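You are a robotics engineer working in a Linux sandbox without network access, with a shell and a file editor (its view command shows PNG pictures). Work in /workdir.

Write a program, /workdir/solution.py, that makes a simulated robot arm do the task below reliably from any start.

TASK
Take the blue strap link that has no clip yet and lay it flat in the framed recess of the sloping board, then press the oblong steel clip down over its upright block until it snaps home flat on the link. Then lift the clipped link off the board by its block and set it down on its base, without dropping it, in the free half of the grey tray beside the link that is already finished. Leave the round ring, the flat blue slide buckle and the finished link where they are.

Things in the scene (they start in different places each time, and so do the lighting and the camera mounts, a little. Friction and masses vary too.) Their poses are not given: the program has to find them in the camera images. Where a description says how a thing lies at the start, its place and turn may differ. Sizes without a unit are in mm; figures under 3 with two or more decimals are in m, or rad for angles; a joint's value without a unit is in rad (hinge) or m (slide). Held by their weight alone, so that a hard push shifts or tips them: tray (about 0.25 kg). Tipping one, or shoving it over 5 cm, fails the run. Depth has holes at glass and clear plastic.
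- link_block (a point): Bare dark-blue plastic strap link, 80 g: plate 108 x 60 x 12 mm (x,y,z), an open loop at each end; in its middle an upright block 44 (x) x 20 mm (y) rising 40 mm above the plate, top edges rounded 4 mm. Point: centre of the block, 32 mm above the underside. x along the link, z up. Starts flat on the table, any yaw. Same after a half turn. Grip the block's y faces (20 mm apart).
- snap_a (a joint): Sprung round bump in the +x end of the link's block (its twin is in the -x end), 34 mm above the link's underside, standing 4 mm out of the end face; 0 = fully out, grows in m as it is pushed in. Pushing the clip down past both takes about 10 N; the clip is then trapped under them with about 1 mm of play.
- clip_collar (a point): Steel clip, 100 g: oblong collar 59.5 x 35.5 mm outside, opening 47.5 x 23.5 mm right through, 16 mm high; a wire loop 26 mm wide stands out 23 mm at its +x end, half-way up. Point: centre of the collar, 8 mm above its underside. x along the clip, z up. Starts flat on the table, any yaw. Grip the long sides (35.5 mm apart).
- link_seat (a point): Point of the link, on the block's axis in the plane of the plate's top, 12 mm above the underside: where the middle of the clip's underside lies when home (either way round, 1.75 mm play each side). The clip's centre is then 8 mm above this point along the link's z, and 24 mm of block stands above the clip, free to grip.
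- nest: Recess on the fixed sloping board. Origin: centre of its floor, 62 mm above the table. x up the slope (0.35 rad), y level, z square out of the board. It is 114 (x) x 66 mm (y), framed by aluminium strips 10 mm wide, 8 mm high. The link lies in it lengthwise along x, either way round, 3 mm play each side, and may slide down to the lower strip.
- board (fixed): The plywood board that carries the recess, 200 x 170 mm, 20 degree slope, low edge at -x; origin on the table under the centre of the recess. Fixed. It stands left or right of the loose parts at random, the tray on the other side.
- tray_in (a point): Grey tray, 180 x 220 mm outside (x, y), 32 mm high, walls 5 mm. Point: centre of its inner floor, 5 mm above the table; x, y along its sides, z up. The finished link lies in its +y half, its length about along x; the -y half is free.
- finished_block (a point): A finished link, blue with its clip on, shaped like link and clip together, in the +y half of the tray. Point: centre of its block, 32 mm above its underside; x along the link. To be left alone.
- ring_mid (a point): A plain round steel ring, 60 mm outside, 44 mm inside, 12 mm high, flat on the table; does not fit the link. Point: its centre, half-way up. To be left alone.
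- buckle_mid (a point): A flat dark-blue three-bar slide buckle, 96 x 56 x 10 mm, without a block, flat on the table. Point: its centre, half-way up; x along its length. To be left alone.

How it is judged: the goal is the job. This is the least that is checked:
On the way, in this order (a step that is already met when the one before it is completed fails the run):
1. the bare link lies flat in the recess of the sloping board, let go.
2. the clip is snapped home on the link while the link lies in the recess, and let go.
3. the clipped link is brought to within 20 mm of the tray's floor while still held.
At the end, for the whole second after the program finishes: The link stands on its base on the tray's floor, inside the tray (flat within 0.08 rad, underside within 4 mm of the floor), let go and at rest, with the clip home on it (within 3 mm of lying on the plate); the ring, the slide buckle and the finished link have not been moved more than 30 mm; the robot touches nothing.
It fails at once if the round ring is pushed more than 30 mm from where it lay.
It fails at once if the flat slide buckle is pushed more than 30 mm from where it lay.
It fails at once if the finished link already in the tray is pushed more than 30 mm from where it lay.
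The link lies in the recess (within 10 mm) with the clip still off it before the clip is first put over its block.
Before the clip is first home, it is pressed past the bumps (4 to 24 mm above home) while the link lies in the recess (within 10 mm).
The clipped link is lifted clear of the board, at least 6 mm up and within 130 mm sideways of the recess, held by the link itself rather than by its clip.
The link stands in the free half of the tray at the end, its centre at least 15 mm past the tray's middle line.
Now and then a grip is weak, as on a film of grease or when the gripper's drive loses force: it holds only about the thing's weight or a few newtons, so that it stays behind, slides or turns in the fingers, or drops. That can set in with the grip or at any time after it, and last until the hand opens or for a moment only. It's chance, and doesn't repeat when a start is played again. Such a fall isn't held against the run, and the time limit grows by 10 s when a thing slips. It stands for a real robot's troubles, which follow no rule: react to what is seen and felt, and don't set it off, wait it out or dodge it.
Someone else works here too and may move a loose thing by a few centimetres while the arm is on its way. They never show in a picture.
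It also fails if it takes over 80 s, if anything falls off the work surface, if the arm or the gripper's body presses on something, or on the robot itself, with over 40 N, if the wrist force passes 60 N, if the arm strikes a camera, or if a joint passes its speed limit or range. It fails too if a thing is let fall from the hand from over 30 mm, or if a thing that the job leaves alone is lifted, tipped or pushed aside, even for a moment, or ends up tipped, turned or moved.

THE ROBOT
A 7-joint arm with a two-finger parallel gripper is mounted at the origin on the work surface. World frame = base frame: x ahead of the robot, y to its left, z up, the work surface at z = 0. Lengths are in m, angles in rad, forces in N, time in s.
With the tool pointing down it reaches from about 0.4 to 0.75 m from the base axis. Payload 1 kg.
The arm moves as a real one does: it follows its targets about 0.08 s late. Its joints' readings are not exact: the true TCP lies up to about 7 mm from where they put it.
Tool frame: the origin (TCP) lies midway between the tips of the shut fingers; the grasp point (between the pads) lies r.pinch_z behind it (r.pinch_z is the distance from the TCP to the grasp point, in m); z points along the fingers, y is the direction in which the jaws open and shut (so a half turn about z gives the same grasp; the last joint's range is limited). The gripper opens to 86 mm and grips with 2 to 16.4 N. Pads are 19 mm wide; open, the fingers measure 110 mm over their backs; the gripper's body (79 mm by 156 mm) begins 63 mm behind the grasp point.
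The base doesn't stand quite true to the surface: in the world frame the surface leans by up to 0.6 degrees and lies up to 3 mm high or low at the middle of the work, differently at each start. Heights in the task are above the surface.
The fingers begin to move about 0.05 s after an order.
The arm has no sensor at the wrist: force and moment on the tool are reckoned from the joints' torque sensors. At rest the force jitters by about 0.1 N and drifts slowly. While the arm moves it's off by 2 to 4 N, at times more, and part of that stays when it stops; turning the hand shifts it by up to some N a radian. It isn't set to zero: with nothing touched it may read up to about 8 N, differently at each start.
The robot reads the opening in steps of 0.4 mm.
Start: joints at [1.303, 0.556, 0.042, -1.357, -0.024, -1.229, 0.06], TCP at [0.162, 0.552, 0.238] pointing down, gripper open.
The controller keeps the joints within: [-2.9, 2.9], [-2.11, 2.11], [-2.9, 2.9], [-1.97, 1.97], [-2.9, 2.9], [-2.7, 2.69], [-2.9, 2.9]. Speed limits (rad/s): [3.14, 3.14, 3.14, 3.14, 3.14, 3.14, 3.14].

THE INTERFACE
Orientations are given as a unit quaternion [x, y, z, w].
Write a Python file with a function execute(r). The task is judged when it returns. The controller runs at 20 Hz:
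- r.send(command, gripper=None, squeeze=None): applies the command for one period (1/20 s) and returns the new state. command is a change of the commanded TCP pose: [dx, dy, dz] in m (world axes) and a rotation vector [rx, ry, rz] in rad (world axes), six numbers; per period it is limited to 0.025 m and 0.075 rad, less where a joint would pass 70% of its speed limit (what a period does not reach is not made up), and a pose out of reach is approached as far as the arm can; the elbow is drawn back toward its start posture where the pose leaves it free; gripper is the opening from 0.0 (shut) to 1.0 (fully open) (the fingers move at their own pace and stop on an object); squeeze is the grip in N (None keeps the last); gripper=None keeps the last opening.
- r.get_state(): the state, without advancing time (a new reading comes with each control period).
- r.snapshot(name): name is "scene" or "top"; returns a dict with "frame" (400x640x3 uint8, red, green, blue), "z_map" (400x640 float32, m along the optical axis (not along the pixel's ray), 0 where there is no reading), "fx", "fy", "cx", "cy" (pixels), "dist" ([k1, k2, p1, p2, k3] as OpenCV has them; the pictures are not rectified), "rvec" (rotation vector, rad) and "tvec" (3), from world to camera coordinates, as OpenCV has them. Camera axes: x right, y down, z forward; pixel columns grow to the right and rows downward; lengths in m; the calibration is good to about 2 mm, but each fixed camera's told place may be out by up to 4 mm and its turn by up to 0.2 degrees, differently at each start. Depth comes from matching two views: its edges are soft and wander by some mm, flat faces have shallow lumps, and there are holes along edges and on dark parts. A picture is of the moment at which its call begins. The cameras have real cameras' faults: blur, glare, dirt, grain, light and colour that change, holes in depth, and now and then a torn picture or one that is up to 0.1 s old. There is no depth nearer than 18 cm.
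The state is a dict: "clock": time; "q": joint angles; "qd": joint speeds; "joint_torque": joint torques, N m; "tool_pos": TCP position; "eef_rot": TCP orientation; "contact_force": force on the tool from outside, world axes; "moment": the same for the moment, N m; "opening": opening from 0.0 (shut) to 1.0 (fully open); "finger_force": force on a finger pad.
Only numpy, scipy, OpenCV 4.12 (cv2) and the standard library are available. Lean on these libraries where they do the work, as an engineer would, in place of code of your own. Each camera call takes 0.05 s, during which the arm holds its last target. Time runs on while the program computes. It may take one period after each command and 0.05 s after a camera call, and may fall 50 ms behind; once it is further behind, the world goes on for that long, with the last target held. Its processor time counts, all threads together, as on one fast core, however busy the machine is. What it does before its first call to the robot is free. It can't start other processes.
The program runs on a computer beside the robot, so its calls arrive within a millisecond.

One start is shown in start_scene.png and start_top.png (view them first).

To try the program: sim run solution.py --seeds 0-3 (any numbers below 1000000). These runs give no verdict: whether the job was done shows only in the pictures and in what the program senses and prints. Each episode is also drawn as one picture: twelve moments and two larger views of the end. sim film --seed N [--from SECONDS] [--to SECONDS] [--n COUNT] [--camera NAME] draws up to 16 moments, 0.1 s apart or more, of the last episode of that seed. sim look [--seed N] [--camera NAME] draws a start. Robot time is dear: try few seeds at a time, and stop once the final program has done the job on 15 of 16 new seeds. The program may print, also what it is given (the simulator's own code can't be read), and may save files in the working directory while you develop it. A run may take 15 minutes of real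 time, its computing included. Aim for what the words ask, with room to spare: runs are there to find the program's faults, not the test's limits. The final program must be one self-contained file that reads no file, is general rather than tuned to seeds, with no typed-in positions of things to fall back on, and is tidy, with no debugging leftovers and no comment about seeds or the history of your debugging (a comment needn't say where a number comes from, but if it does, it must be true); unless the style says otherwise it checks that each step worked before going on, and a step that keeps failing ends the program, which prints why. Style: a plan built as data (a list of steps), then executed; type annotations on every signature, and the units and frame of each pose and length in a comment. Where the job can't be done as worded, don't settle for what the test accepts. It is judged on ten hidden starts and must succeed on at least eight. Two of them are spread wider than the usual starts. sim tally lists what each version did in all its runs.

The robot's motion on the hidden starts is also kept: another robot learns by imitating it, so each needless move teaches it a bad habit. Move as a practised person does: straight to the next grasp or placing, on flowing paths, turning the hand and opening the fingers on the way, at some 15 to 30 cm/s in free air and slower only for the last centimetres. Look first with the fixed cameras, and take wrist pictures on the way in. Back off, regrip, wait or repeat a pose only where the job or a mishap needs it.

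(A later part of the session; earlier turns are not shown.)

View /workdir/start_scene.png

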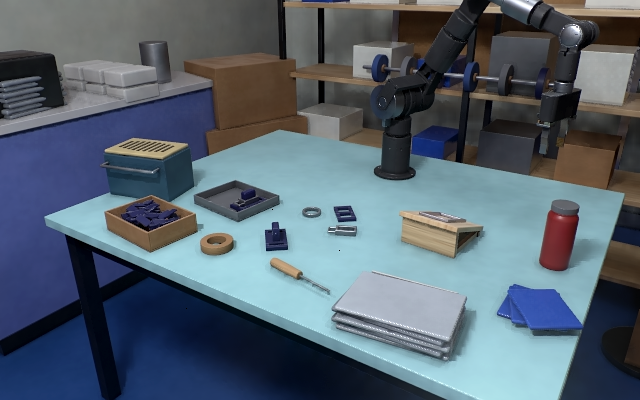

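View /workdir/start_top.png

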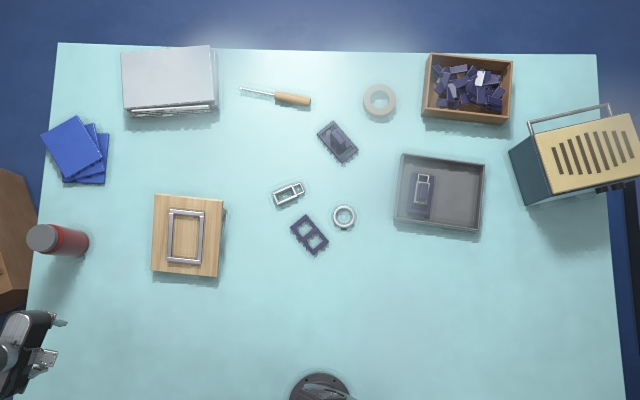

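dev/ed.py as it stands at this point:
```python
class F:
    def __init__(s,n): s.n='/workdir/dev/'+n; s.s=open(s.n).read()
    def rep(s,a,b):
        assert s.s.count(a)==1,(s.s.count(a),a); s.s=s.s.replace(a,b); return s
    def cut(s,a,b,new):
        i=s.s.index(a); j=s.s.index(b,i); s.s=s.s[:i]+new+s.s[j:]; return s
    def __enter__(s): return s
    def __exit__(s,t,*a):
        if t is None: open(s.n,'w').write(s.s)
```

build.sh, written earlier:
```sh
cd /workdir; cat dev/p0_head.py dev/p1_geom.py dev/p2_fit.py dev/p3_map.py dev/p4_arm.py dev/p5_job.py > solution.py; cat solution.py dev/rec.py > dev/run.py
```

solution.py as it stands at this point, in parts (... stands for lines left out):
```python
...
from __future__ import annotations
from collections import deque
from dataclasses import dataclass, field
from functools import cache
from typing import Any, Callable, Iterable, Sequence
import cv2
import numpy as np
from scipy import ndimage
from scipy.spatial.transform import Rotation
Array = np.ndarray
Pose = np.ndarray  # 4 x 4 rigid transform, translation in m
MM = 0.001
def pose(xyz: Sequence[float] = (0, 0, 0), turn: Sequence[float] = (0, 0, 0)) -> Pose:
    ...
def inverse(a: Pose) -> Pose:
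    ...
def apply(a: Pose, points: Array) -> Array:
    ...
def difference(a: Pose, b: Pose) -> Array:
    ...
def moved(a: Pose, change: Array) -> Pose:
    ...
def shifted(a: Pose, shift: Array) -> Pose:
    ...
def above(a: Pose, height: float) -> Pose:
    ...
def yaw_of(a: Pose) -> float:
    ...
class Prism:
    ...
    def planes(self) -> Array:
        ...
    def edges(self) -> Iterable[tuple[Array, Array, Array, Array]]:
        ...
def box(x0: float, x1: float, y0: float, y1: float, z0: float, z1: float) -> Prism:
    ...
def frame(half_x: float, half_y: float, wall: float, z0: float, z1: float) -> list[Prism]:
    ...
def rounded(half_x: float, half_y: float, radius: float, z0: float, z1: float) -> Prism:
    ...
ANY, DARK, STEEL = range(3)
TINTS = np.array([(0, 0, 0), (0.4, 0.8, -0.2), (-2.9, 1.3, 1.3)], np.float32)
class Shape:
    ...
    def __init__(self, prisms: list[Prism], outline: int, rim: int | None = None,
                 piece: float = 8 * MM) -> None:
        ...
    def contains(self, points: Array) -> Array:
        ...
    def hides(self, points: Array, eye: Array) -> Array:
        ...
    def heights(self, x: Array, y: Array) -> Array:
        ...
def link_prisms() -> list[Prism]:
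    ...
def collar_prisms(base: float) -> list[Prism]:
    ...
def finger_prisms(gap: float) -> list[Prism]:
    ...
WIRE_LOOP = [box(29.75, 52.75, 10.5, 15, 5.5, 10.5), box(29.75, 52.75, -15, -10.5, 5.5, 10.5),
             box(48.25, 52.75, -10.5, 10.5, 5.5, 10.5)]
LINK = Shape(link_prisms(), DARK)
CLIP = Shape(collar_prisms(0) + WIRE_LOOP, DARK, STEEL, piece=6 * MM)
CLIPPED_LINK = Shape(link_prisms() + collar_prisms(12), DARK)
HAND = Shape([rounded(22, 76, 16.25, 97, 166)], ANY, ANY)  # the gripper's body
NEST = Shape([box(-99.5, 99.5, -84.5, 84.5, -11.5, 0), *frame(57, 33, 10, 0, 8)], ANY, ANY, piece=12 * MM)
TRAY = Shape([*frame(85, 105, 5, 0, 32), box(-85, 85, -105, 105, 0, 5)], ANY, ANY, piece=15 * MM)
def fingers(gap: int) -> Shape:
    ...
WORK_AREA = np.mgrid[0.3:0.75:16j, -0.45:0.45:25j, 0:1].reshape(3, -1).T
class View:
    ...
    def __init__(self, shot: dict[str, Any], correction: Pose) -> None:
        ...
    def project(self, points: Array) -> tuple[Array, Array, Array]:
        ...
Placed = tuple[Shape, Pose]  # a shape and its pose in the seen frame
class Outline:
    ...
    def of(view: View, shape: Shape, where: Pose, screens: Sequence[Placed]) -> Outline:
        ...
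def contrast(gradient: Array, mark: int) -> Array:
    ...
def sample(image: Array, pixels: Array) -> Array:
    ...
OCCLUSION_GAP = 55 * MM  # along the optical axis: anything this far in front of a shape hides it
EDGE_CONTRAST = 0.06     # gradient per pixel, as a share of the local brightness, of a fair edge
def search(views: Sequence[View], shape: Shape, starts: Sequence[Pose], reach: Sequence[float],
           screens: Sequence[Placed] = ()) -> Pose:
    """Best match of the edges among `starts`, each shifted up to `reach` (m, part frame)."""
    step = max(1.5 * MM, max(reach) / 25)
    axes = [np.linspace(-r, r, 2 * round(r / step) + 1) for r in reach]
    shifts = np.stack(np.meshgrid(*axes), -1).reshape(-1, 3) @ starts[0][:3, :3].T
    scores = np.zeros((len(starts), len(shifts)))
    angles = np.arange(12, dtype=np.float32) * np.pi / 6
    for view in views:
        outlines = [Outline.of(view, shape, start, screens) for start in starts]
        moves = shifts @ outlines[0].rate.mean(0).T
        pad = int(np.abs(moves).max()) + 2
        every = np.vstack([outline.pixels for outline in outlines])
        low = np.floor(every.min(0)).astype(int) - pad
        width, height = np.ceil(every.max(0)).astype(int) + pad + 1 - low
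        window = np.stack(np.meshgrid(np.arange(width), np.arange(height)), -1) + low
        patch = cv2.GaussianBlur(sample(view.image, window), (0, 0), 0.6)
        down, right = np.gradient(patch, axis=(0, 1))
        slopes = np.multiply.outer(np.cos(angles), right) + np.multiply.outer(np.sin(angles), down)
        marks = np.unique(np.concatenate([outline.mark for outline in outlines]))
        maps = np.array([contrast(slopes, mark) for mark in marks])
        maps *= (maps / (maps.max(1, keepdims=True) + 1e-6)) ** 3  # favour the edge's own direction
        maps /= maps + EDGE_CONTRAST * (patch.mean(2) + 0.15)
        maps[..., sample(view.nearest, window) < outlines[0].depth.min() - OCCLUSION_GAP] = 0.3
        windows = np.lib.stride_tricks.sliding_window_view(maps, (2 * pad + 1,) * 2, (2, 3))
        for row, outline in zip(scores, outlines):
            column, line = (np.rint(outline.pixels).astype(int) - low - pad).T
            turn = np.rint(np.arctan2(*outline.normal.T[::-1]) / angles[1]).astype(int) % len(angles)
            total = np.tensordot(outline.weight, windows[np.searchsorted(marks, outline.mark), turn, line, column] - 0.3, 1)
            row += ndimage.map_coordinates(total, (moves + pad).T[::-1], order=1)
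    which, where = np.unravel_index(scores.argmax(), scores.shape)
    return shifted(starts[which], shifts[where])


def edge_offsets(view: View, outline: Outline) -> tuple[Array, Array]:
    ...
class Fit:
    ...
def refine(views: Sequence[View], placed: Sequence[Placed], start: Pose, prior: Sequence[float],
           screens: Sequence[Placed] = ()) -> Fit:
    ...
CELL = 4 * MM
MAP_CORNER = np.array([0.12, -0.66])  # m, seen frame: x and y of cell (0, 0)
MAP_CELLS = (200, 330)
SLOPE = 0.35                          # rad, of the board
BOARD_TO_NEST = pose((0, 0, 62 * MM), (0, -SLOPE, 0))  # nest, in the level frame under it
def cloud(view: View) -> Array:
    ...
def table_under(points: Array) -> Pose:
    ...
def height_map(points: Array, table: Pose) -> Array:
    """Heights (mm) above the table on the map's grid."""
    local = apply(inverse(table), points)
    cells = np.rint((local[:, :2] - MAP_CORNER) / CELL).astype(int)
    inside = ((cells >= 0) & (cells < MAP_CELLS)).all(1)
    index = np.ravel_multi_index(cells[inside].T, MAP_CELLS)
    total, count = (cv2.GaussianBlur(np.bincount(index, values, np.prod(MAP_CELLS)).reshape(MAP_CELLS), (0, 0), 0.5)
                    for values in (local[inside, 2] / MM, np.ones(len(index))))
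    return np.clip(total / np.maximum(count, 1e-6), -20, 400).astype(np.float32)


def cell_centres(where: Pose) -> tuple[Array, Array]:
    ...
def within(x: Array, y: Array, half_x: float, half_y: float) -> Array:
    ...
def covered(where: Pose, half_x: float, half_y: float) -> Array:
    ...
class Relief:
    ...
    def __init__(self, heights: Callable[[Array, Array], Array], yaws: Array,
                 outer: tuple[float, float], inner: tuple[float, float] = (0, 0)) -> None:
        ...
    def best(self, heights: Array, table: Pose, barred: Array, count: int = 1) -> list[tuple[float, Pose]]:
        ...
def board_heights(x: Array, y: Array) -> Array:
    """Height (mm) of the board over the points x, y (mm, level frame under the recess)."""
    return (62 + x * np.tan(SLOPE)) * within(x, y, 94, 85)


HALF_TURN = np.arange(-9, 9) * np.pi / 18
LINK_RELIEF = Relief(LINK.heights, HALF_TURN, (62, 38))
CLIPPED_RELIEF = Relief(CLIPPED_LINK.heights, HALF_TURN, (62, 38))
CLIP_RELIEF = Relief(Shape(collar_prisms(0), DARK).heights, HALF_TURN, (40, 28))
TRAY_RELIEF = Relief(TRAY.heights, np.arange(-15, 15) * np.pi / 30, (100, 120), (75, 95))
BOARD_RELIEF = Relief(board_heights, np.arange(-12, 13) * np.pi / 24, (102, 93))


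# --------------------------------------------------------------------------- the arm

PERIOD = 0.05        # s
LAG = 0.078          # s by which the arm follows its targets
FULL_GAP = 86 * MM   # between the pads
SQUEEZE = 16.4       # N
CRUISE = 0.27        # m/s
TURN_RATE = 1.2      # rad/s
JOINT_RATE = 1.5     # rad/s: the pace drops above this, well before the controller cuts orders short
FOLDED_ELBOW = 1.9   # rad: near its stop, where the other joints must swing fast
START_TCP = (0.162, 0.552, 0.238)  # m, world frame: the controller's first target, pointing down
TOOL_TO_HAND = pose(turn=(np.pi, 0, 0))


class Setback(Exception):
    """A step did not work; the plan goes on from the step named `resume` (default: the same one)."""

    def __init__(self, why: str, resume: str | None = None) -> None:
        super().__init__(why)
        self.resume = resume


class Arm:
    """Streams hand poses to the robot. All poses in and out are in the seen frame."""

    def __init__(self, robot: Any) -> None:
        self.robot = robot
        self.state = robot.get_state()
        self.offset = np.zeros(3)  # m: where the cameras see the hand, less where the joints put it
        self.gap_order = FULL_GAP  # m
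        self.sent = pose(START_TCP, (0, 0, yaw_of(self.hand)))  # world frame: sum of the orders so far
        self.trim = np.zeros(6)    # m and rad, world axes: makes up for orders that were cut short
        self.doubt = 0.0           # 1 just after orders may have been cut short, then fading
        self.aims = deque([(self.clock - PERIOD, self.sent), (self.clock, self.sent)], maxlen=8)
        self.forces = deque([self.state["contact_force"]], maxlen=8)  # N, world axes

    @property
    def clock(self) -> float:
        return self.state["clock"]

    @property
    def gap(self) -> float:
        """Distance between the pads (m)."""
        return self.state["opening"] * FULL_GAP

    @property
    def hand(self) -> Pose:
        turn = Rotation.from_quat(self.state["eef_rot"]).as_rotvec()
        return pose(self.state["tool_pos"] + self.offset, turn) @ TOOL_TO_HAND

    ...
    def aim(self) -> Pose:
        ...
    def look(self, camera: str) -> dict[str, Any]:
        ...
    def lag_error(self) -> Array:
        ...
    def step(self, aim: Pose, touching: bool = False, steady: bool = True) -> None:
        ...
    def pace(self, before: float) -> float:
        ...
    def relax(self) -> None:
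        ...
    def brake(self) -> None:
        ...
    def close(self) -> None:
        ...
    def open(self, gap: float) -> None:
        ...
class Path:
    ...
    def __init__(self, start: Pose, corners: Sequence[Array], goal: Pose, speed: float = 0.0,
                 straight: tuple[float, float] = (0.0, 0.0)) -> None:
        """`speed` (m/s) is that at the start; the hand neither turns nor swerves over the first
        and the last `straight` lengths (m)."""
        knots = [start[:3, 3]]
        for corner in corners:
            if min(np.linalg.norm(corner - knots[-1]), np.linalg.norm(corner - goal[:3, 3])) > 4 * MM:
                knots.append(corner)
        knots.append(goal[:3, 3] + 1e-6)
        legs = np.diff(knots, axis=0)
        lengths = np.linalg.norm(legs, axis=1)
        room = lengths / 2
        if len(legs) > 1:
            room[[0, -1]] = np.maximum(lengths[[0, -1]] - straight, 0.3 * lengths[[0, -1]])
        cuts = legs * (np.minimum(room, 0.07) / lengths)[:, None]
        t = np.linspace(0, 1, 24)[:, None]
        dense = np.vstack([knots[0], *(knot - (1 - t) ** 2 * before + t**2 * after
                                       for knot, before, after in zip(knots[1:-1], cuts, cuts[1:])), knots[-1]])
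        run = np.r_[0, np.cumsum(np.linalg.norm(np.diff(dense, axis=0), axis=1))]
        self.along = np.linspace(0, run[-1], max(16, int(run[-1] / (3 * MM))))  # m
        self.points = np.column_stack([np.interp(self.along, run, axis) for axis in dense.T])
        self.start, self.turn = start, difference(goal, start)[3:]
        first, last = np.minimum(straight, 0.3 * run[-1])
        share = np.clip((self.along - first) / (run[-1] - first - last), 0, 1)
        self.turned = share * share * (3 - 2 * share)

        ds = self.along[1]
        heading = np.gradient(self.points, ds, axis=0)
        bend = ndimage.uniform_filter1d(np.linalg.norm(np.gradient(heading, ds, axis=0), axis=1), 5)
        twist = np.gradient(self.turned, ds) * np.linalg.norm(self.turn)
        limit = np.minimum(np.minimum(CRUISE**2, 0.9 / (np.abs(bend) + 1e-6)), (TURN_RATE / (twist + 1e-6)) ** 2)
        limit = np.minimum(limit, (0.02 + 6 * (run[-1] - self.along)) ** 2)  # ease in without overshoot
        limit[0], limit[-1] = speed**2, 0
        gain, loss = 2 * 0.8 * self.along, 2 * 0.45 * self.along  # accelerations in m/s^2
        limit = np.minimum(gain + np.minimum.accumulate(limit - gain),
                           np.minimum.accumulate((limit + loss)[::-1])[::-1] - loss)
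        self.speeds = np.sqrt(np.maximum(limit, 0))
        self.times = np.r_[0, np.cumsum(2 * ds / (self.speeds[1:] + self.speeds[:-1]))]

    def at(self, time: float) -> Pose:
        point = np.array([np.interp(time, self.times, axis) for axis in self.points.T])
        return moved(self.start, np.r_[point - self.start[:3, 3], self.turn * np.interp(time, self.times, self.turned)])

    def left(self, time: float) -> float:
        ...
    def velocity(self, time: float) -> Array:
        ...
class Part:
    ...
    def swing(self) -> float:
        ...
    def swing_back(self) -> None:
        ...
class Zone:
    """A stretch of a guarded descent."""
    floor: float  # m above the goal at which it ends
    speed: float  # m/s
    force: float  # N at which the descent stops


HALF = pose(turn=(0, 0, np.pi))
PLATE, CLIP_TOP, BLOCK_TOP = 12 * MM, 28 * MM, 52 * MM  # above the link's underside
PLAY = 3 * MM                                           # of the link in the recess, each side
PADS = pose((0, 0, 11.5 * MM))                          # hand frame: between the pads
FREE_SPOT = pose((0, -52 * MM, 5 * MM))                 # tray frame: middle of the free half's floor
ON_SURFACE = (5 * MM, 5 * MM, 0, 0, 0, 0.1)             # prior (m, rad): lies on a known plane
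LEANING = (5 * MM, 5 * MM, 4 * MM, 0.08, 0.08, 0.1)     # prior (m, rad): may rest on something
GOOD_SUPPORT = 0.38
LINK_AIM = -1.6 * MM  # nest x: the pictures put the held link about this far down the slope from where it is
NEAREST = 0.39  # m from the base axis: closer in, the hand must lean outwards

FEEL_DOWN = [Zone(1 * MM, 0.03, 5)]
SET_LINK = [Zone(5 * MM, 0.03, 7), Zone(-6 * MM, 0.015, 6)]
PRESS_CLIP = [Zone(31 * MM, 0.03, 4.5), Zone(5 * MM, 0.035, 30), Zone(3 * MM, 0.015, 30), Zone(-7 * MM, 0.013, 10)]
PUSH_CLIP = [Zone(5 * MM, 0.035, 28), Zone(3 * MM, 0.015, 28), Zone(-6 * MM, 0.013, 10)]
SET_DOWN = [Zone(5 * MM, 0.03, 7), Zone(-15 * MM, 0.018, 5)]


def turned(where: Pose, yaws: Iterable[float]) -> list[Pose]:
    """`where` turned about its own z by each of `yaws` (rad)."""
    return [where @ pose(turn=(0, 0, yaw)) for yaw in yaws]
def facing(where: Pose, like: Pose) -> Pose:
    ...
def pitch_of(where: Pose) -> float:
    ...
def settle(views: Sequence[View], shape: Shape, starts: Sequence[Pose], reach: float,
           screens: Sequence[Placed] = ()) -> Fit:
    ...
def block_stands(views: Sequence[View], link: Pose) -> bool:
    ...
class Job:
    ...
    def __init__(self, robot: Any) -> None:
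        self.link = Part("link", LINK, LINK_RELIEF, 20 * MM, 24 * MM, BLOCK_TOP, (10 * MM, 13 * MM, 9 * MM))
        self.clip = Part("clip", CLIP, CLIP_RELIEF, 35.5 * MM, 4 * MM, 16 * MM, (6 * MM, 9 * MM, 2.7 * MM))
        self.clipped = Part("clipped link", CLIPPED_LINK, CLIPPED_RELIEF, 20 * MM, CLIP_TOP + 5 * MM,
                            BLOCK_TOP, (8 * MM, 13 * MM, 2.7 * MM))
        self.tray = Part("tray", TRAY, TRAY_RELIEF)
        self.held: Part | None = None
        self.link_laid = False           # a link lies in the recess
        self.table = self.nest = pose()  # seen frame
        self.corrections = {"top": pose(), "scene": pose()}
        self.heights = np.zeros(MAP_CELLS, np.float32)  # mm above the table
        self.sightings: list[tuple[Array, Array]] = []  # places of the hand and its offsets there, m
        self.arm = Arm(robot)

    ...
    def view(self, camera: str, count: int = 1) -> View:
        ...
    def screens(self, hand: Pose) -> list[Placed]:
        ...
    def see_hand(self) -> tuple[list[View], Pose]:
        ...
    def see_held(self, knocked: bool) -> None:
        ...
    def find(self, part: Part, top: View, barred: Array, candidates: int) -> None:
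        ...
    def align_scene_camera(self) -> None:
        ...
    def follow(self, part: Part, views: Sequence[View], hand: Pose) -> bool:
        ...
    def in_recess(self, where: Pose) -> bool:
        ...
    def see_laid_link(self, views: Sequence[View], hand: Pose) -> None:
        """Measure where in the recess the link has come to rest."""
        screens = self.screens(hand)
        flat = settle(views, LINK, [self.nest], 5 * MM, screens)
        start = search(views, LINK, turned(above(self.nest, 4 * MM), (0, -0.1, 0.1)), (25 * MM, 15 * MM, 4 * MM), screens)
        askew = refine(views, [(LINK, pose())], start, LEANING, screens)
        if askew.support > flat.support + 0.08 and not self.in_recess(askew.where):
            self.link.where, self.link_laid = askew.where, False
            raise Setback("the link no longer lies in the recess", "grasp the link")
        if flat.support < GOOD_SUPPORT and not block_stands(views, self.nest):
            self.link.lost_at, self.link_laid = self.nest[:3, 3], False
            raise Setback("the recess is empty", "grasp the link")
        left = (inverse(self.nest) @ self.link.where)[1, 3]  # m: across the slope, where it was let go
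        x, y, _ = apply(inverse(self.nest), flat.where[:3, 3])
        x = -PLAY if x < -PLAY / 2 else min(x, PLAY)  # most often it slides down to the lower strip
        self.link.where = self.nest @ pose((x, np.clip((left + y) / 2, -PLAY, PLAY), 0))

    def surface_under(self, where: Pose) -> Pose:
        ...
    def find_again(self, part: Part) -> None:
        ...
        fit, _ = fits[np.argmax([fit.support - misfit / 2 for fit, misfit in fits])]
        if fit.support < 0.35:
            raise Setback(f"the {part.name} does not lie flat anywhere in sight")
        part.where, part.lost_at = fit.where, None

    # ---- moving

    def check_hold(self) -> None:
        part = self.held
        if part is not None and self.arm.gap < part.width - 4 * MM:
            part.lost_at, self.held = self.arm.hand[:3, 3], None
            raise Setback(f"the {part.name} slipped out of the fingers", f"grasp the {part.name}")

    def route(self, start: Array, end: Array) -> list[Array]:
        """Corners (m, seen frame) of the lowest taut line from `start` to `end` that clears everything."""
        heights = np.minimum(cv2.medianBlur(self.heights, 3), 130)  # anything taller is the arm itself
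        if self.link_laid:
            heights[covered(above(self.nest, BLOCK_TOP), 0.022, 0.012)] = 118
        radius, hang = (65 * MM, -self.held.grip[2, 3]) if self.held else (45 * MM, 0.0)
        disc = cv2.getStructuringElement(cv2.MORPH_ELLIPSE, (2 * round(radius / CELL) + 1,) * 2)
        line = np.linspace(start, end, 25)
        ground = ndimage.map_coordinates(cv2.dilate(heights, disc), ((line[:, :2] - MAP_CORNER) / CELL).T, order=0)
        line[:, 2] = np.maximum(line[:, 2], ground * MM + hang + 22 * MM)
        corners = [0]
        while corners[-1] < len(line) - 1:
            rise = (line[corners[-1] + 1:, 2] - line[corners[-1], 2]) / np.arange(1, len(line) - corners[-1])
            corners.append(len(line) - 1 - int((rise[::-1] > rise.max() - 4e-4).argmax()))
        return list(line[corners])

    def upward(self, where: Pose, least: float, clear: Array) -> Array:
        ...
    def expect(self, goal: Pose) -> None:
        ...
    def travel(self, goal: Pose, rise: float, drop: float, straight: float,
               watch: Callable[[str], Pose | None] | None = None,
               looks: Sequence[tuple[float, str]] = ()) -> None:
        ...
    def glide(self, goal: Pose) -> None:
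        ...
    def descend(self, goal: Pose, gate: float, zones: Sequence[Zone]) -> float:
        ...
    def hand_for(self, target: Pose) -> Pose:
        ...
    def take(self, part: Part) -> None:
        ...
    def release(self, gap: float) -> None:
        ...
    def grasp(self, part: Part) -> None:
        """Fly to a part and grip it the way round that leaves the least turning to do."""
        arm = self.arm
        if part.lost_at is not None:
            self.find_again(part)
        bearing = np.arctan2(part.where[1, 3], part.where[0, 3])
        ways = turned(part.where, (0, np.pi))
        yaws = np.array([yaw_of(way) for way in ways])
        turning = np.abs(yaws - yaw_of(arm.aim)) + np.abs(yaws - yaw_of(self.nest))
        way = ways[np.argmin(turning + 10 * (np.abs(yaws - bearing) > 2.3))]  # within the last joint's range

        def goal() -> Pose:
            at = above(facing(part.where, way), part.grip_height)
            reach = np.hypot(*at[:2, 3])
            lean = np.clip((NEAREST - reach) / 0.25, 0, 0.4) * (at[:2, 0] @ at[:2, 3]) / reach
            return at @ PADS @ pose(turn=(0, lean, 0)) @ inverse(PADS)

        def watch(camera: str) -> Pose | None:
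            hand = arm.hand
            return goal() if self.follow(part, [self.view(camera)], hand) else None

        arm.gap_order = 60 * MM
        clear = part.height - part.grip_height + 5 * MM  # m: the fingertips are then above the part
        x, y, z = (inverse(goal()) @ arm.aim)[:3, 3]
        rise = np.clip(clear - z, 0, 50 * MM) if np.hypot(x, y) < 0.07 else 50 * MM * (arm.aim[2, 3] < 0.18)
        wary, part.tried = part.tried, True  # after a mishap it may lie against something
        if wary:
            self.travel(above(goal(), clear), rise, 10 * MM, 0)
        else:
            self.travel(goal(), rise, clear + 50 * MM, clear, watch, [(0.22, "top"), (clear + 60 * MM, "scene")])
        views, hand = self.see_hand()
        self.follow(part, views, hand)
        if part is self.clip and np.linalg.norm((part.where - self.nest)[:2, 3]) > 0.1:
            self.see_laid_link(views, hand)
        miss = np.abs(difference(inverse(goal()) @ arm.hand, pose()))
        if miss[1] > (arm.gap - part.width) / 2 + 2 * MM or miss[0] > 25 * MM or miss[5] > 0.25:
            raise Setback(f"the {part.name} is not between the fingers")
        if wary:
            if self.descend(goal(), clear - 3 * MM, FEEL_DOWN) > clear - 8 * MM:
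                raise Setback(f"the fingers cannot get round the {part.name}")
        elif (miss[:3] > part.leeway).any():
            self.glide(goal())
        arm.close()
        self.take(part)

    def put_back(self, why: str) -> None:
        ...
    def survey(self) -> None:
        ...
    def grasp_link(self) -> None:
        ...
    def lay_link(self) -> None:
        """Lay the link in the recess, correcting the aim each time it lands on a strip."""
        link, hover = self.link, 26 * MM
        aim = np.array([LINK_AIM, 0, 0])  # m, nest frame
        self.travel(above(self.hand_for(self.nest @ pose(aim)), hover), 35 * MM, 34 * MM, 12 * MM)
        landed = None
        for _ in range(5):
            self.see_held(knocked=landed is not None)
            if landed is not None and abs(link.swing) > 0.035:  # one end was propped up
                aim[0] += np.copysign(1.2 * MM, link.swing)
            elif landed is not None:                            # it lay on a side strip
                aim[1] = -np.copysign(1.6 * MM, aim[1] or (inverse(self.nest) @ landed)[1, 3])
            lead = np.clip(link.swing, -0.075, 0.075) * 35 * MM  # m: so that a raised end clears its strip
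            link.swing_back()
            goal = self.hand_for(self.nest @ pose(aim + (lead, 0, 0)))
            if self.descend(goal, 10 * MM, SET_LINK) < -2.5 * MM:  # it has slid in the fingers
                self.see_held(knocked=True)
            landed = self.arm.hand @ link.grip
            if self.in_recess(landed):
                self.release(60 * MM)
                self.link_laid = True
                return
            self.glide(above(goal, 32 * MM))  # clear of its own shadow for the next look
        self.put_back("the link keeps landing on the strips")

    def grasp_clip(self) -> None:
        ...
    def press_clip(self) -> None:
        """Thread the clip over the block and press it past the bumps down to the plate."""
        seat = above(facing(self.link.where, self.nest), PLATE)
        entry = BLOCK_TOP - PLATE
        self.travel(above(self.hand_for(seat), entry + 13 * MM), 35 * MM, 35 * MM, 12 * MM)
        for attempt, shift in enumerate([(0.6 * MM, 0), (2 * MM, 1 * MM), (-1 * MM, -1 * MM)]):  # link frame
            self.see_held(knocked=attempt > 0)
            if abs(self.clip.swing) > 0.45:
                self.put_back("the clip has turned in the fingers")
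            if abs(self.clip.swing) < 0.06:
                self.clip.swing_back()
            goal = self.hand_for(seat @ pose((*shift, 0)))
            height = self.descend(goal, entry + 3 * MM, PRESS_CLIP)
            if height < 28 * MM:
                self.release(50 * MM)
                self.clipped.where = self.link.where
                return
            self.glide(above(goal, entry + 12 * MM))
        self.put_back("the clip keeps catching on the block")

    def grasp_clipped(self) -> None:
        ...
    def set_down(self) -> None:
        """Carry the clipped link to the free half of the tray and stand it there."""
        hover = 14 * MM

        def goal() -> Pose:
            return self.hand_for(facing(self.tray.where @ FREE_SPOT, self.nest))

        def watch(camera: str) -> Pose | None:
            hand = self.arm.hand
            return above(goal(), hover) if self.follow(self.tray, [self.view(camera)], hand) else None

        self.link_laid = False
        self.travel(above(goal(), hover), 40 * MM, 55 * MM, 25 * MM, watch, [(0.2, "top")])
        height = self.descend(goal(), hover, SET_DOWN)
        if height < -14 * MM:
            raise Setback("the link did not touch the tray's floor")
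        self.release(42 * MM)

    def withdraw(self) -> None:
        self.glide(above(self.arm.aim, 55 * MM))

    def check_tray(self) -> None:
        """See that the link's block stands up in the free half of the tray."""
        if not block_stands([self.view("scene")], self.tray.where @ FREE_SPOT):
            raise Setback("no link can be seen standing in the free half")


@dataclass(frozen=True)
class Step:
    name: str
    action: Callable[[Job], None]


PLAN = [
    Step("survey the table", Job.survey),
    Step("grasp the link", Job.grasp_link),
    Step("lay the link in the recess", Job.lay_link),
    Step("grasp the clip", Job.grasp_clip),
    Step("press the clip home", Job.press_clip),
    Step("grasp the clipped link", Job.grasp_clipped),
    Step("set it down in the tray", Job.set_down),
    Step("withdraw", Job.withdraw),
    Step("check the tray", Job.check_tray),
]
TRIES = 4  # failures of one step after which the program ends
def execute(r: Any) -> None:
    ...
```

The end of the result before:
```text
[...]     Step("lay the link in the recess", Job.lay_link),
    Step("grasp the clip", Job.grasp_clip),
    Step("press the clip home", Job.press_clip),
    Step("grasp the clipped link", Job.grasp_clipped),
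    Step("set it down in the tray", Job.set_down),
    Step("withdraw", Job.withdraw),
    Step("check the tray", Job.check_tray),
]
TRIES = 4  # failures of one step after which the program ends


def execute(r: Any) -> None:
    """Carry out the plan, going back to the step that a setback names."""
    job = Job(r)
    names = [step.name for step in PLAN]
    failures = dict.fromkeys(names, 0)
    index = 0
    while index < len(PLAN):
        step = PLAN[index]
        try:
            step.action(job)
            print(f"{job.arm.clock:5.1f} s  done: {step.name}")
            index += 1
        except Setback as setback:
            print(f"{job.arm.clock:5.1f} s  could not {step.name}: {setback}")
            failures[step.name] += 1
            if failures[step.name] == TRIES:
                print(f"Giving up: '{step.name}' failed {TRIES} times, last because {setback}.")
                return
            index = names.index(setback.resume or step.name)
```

```bash
cd /workdir/dev && python3 - <<'E'
from ed import F
with F('p2_fit.py') as f:
    f.rep('''            total = np.tensordot(outline.weight, windows[np.searchsorted(marks, outline.mark), turn, line, column] - 0.3, 1)
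''','''            strengths = windows[np.searchsorted(marks, outline.mark), turn, line, column]
            total = np.tensordot(outline.weight, strengths - 0.3, 1)
''')
with F('p3_map.py') as f:
    f.rep('''    total, count = (cv2.GaussianBlur(np.bincount(index, values, np.prod(MAP_CELLS)).reshape(MAP_CELLS), (0, 0), 0.5)
                    for values in (local[inside, 2] / MM, np.ones(len(index))))
''','''    sums = (np.bincount(index, values, np.prod(MAP_CELLS)).reshape(MAP_CELLS)
            for values in (local[inside, 2] / MM, np.ones(len(index))))
    total, count = (cv2.GaussianBlur(each, (0, 0), 0.5) for each in sums)
''')
with F('p4_arm.py') as f:
    f.rep('''        limit = np.minimum(np.minimum(CRUISE**2, 0.9 / (np.abs(bend) + 1e-6)), (TURN_RATE / (twist + 1e-6)) ** 2)
''','''        limit = np.minimum(CRUISE**2, 0.9 / (np.abs(bend) + 1e-6))  # squared speed, m^2/s^2
        limit = np.minimum(limit, (TURN_RATE / (twist + 1e-6)) ** 2)
''')
    f.rep('''        point = np.array([np.interp(time, self.times, axis) for axis in self.points.T])
        return moved(self.start, np.r_[point - self.start[:3, 3], self.turn * np.interp(time, self.times, self.turned)])
''','''        """The hand's pose (seen frame) `time` (s) after the start."""
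        point = np.array([np.interp(time, self.times, axis) for axis in self.points.T])
        turn = self.turn * np.interp(time, self.times, self.turned)
        return moved(self.start, np.r_[point - self.start[:3, 3], turn])
''')
    f.rep('''    def hand(self) -> Pose:
''','''    def hand(self) -> Pose:
        """Where the hand is."""
''')
with F('p5_job.py') as f:
    f.rep('''GOOD_SUPPORT = 0.38
LINK_AIM = -1.6 * MM  # nest x: the pictures put the held link about this far down the slope from where it is
NEAREST = 0.39  # m from the base axis: closer in, the hand must lean outwards
''','''GOOD_SUPPORT = 0.38   # share of an outline that lies on edges when a fit is right
LINK_AIM = -1.6 * MM  # nest x: the pictures put the held link about this far down the slope from where it is
NEAREST = 0.39        # m from the base axis: closer in, the hand must lean outwards
''')
    f.rep("HALF = pose(turn=(0, 0, np.pi))\n","HALF = pose(turn=(0, 0, np.pi))                         # half a turn about z\n")
    f.rep("Zone(5 * MM, 0.035, 30), Zone(3 * MM, 0.015, 30), Zone(-7","Zone(5 * MM, 0.035, 30), Zone(3 * MM, 0.015, 30),\n              Zone(-7")
    f.rep('''        start = search(views, LINK, turned(above(self.nest, 4 * MM), (0, -0.1, 0.1)), (25 * MM, 15 * MM, 4 * MM), screens)
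''','''        starts = turned(above(self.nest, 4 * MM), (0, -0.1, 0.1))
        start = search(views, LINK, starts, (25 * MM, 15 * MM, 4 * MM), screens)
''')
    f.rep('''        ground = ndimage.map_coordinates(cv2.dilate(heights, disc), ((line[:, :2] - MAP_CORNER) / CELL).T, order=0)
''','''        cells = (line[:, :2] - MAP_CORNER) / CELL
        ground = ndimage.map_coordinates(cv2.dilate(heights, disc), cells.T, order=0)  # mm
''')
    f.rep('''            self.travel(goal(), rise, clear + 50 * MM, clear, watch, [(0.22, "top"), (clear + 60 * MM, "scene")])
''','''            looks = [(0.22, "top"), (clear + 60 * MM, "scene")]
            self.travel(goal(), rise, clear + 50 * MM, clear, watch, looks)
''')
    f.rep("0.022, 0.012)] = 118\n","0.022, 0.012)] = 118  # mm: the link's block\n")
    f.rep("  # anything taller is the arm itself","  # mm: ignores the arm itself")
    f.rep('''    def check_hold(self) -> None:
''','''    def check_hold(self) -> None:
        """Raise a Setback if the fingers have closed through the part that they held."""
''')
    f.rep('''        self.corrections = {"top": pose(), "scene": pose()}
''','''        self.corrections = {"top": pose(), "scene": pose()}  # from the seen frame to each camera's world
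''')
    f.rep("        link, hover = self.link, 26 * MM\n","        link, hover = self.link, 26 * MM  # m above the recess's floor\n")
    f.rep("        entry = BLOCK_TOP - PLATE\n","        entry = BLOCK_TOP - PLATE  # m above the seat: where the clip meets the block\n")
    f.rep("        hover = 14 * MM\n","        hover = 14 * MM  # m above the tray's floor\n")
    f.rep('''        height = self.descend(goal(), hover, SET_DOWN)
        if height < -14 * MM:''','''        if self.descend(goal(), hover, SET_DOWN) < -14 * MM:''')
    f.rep('''            height = self.descend(goal, entry + 3 * MM, PRESS_CLIP)
            if height < 28 * MM:
''','''            if self.descend(goal, entry + 3 * MM, PRESS_CLIP) < 28 * MM:  # it is over the block
''')
    f.rep('''    def withdraw(self) -> None:
''','''    def withdraw(self) -> None:
        """Lift the open fingers clear of the block."""
''')
    f.rep('''class Step:
''','''class Step:
    """One entry of the plan."""
''')
E
sh build.sh; cd ..; awk 'length>112' solution.py; wc -l solution.py; python3 -m pyflakes solution.py 2>&1 | head; python3 - <<'E'
import ast
s=open('/workdir/solution.py').read(); t=ast.parse(s)
for n in ast.walk(t):
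    if isinstance(n,ast.Lambda): print('lambda',n.lineno)
    if isinstance(n,ast.FunctionDef):
        if n.returns is None or any(a.annotation is None and a.arg!='self' for a in n.args.args): print('unannotated',n.name)
import re,collections
c=collections.Counter(re.findall(r'\w+',s))
names={n.name for n in ast.walk(t) if isinstance(n,(ast.FunctionDef,ast.ClassDef))}|{n.id for n in ast.walk(t) if isinstance(n,ast.Name)}|{a.name for n in ast.walk(t) if isinstance(n,(ast.Import,ast.ImportFrom)) for a in n.names}
print([n for n in names if c[n]==1])
E
grep -n 'print(' solution.py; sim run solution.py --seeds 100-107 | tee final1.txt | grep -v 'done: [sgplw]'
```

```text
1307 solution.py
['Exception', 'divmod', 'annotations', 'sorted', 'numpy', 'staticmethod', 'super']
1299:            print(f"{job.arm.clock:5.1f} s  done: {step.name}")
1302:            print(f"{job.arm.clock:5.1f} s  could not {step.name}: {setback}")
1305:                print(f"Giving up: '{step.name}' failed {TRIES} times, last because {setback}.")
seed 100: ran (22.59 s, 0.19 s of it while the program computed)
  peaks (forces smoothed over 0.04 s; joint_speed as a share of its limit): {'wrist_N': 14.48, 'joint_speed': 0.32}
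  printed:
     21.3 s  done: check the tray
seed 101: ran (21.62 s, 0.23 s of it while the program computed)
  peaks (forces smoothed over 0.04 s; joint_speed as a share of its limit): {'wrist_N': 14.64, 'joint_speed': 0.26}
  printed:
     20.3 s  done: check the tray
seed 102: ran (25.48 s, 0.18 s of it while the program computed)
  peaks (forces smoothed over 0.04 s; joint_speed as a share of its limit): {'wrist_N': 14.07, 'joint_speed': 0.47}; upsets: ['link was moved 26 mm at 2.3 s']
  printed:
     24.2 s  done: check the tray
seed 103: ran (22.21 s, 0.31 s of it while the program computed)
  peaks (forces smoothed over 0.04 s; joint_speed as a share of its limit): {'wrist_N': 15.86, 'joint_speed': 0.38}; upsets: ['link was moved 18 mm at 2.8 s']
  printed:
     20.9 s  done: check the tray
seed 104: ran (23.84 s, 0.19 s of it while the program computed)
  peaks (forces smoothed over 0.04 s; joint_speed as a share of its limit): {'wrist_N': 13.28, 'joint_speed': 0.49}
  printed:
     15.2 s  could not set it down in the tray: the clipped link slipped out of the fingers
     22.5 s  done: check the tray
seed 105: ran (24.02 s, 0.27 s of it while the program computed)
  peaks (forces smoothed over 0.04 s; joint_speed as a share of its limit): {'wrist_N': 13.91, 'joint_speed': 0.25}; upsets: ['link was moved 29 mm at 3.1 s']
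  printed:
     22.7 s  done: check the tray
seed 106: ran (24.94 s, 0.19 s of it while the program computed)
  peaks (forces smoothed over 0.04 s; joint_speed as a share of its limit): {'wrist_N': 14.23, 'joint_speed': 0.3}
  printed:
     23.6 s  done: check the tray
seed 107: ran (25.68 s, 0.33 s of it while the program computed)
  peaks (forces smoothed over 0.04 s; joint_speed as a share of its limit): {'wrist_N': 14.51, 'joint_speed': 0.51}
  printed:
     24.4 s  done: check the tray
seed 100 drawn, picture: /workdir/pics/film_77_100.png
seed 101 drawn, picture: /workdir/pics/film_77_101.png
seed 102 drawn, picture: /workdir/pics/film_77_102.png
seed 103 drawn, picture: /workdir/pics/film_77_103.png
seed 104 drawn, picture: /workdir/pics/film_77_104.png
seed 105 drawn, picture: /workdir/pics/film_77_105.png
seed 106 drawn, picture: /workdir/pics/film_77_106.png
seed 107 drawn, picture: /workdir/pics/film_77_107.png
8 run
```

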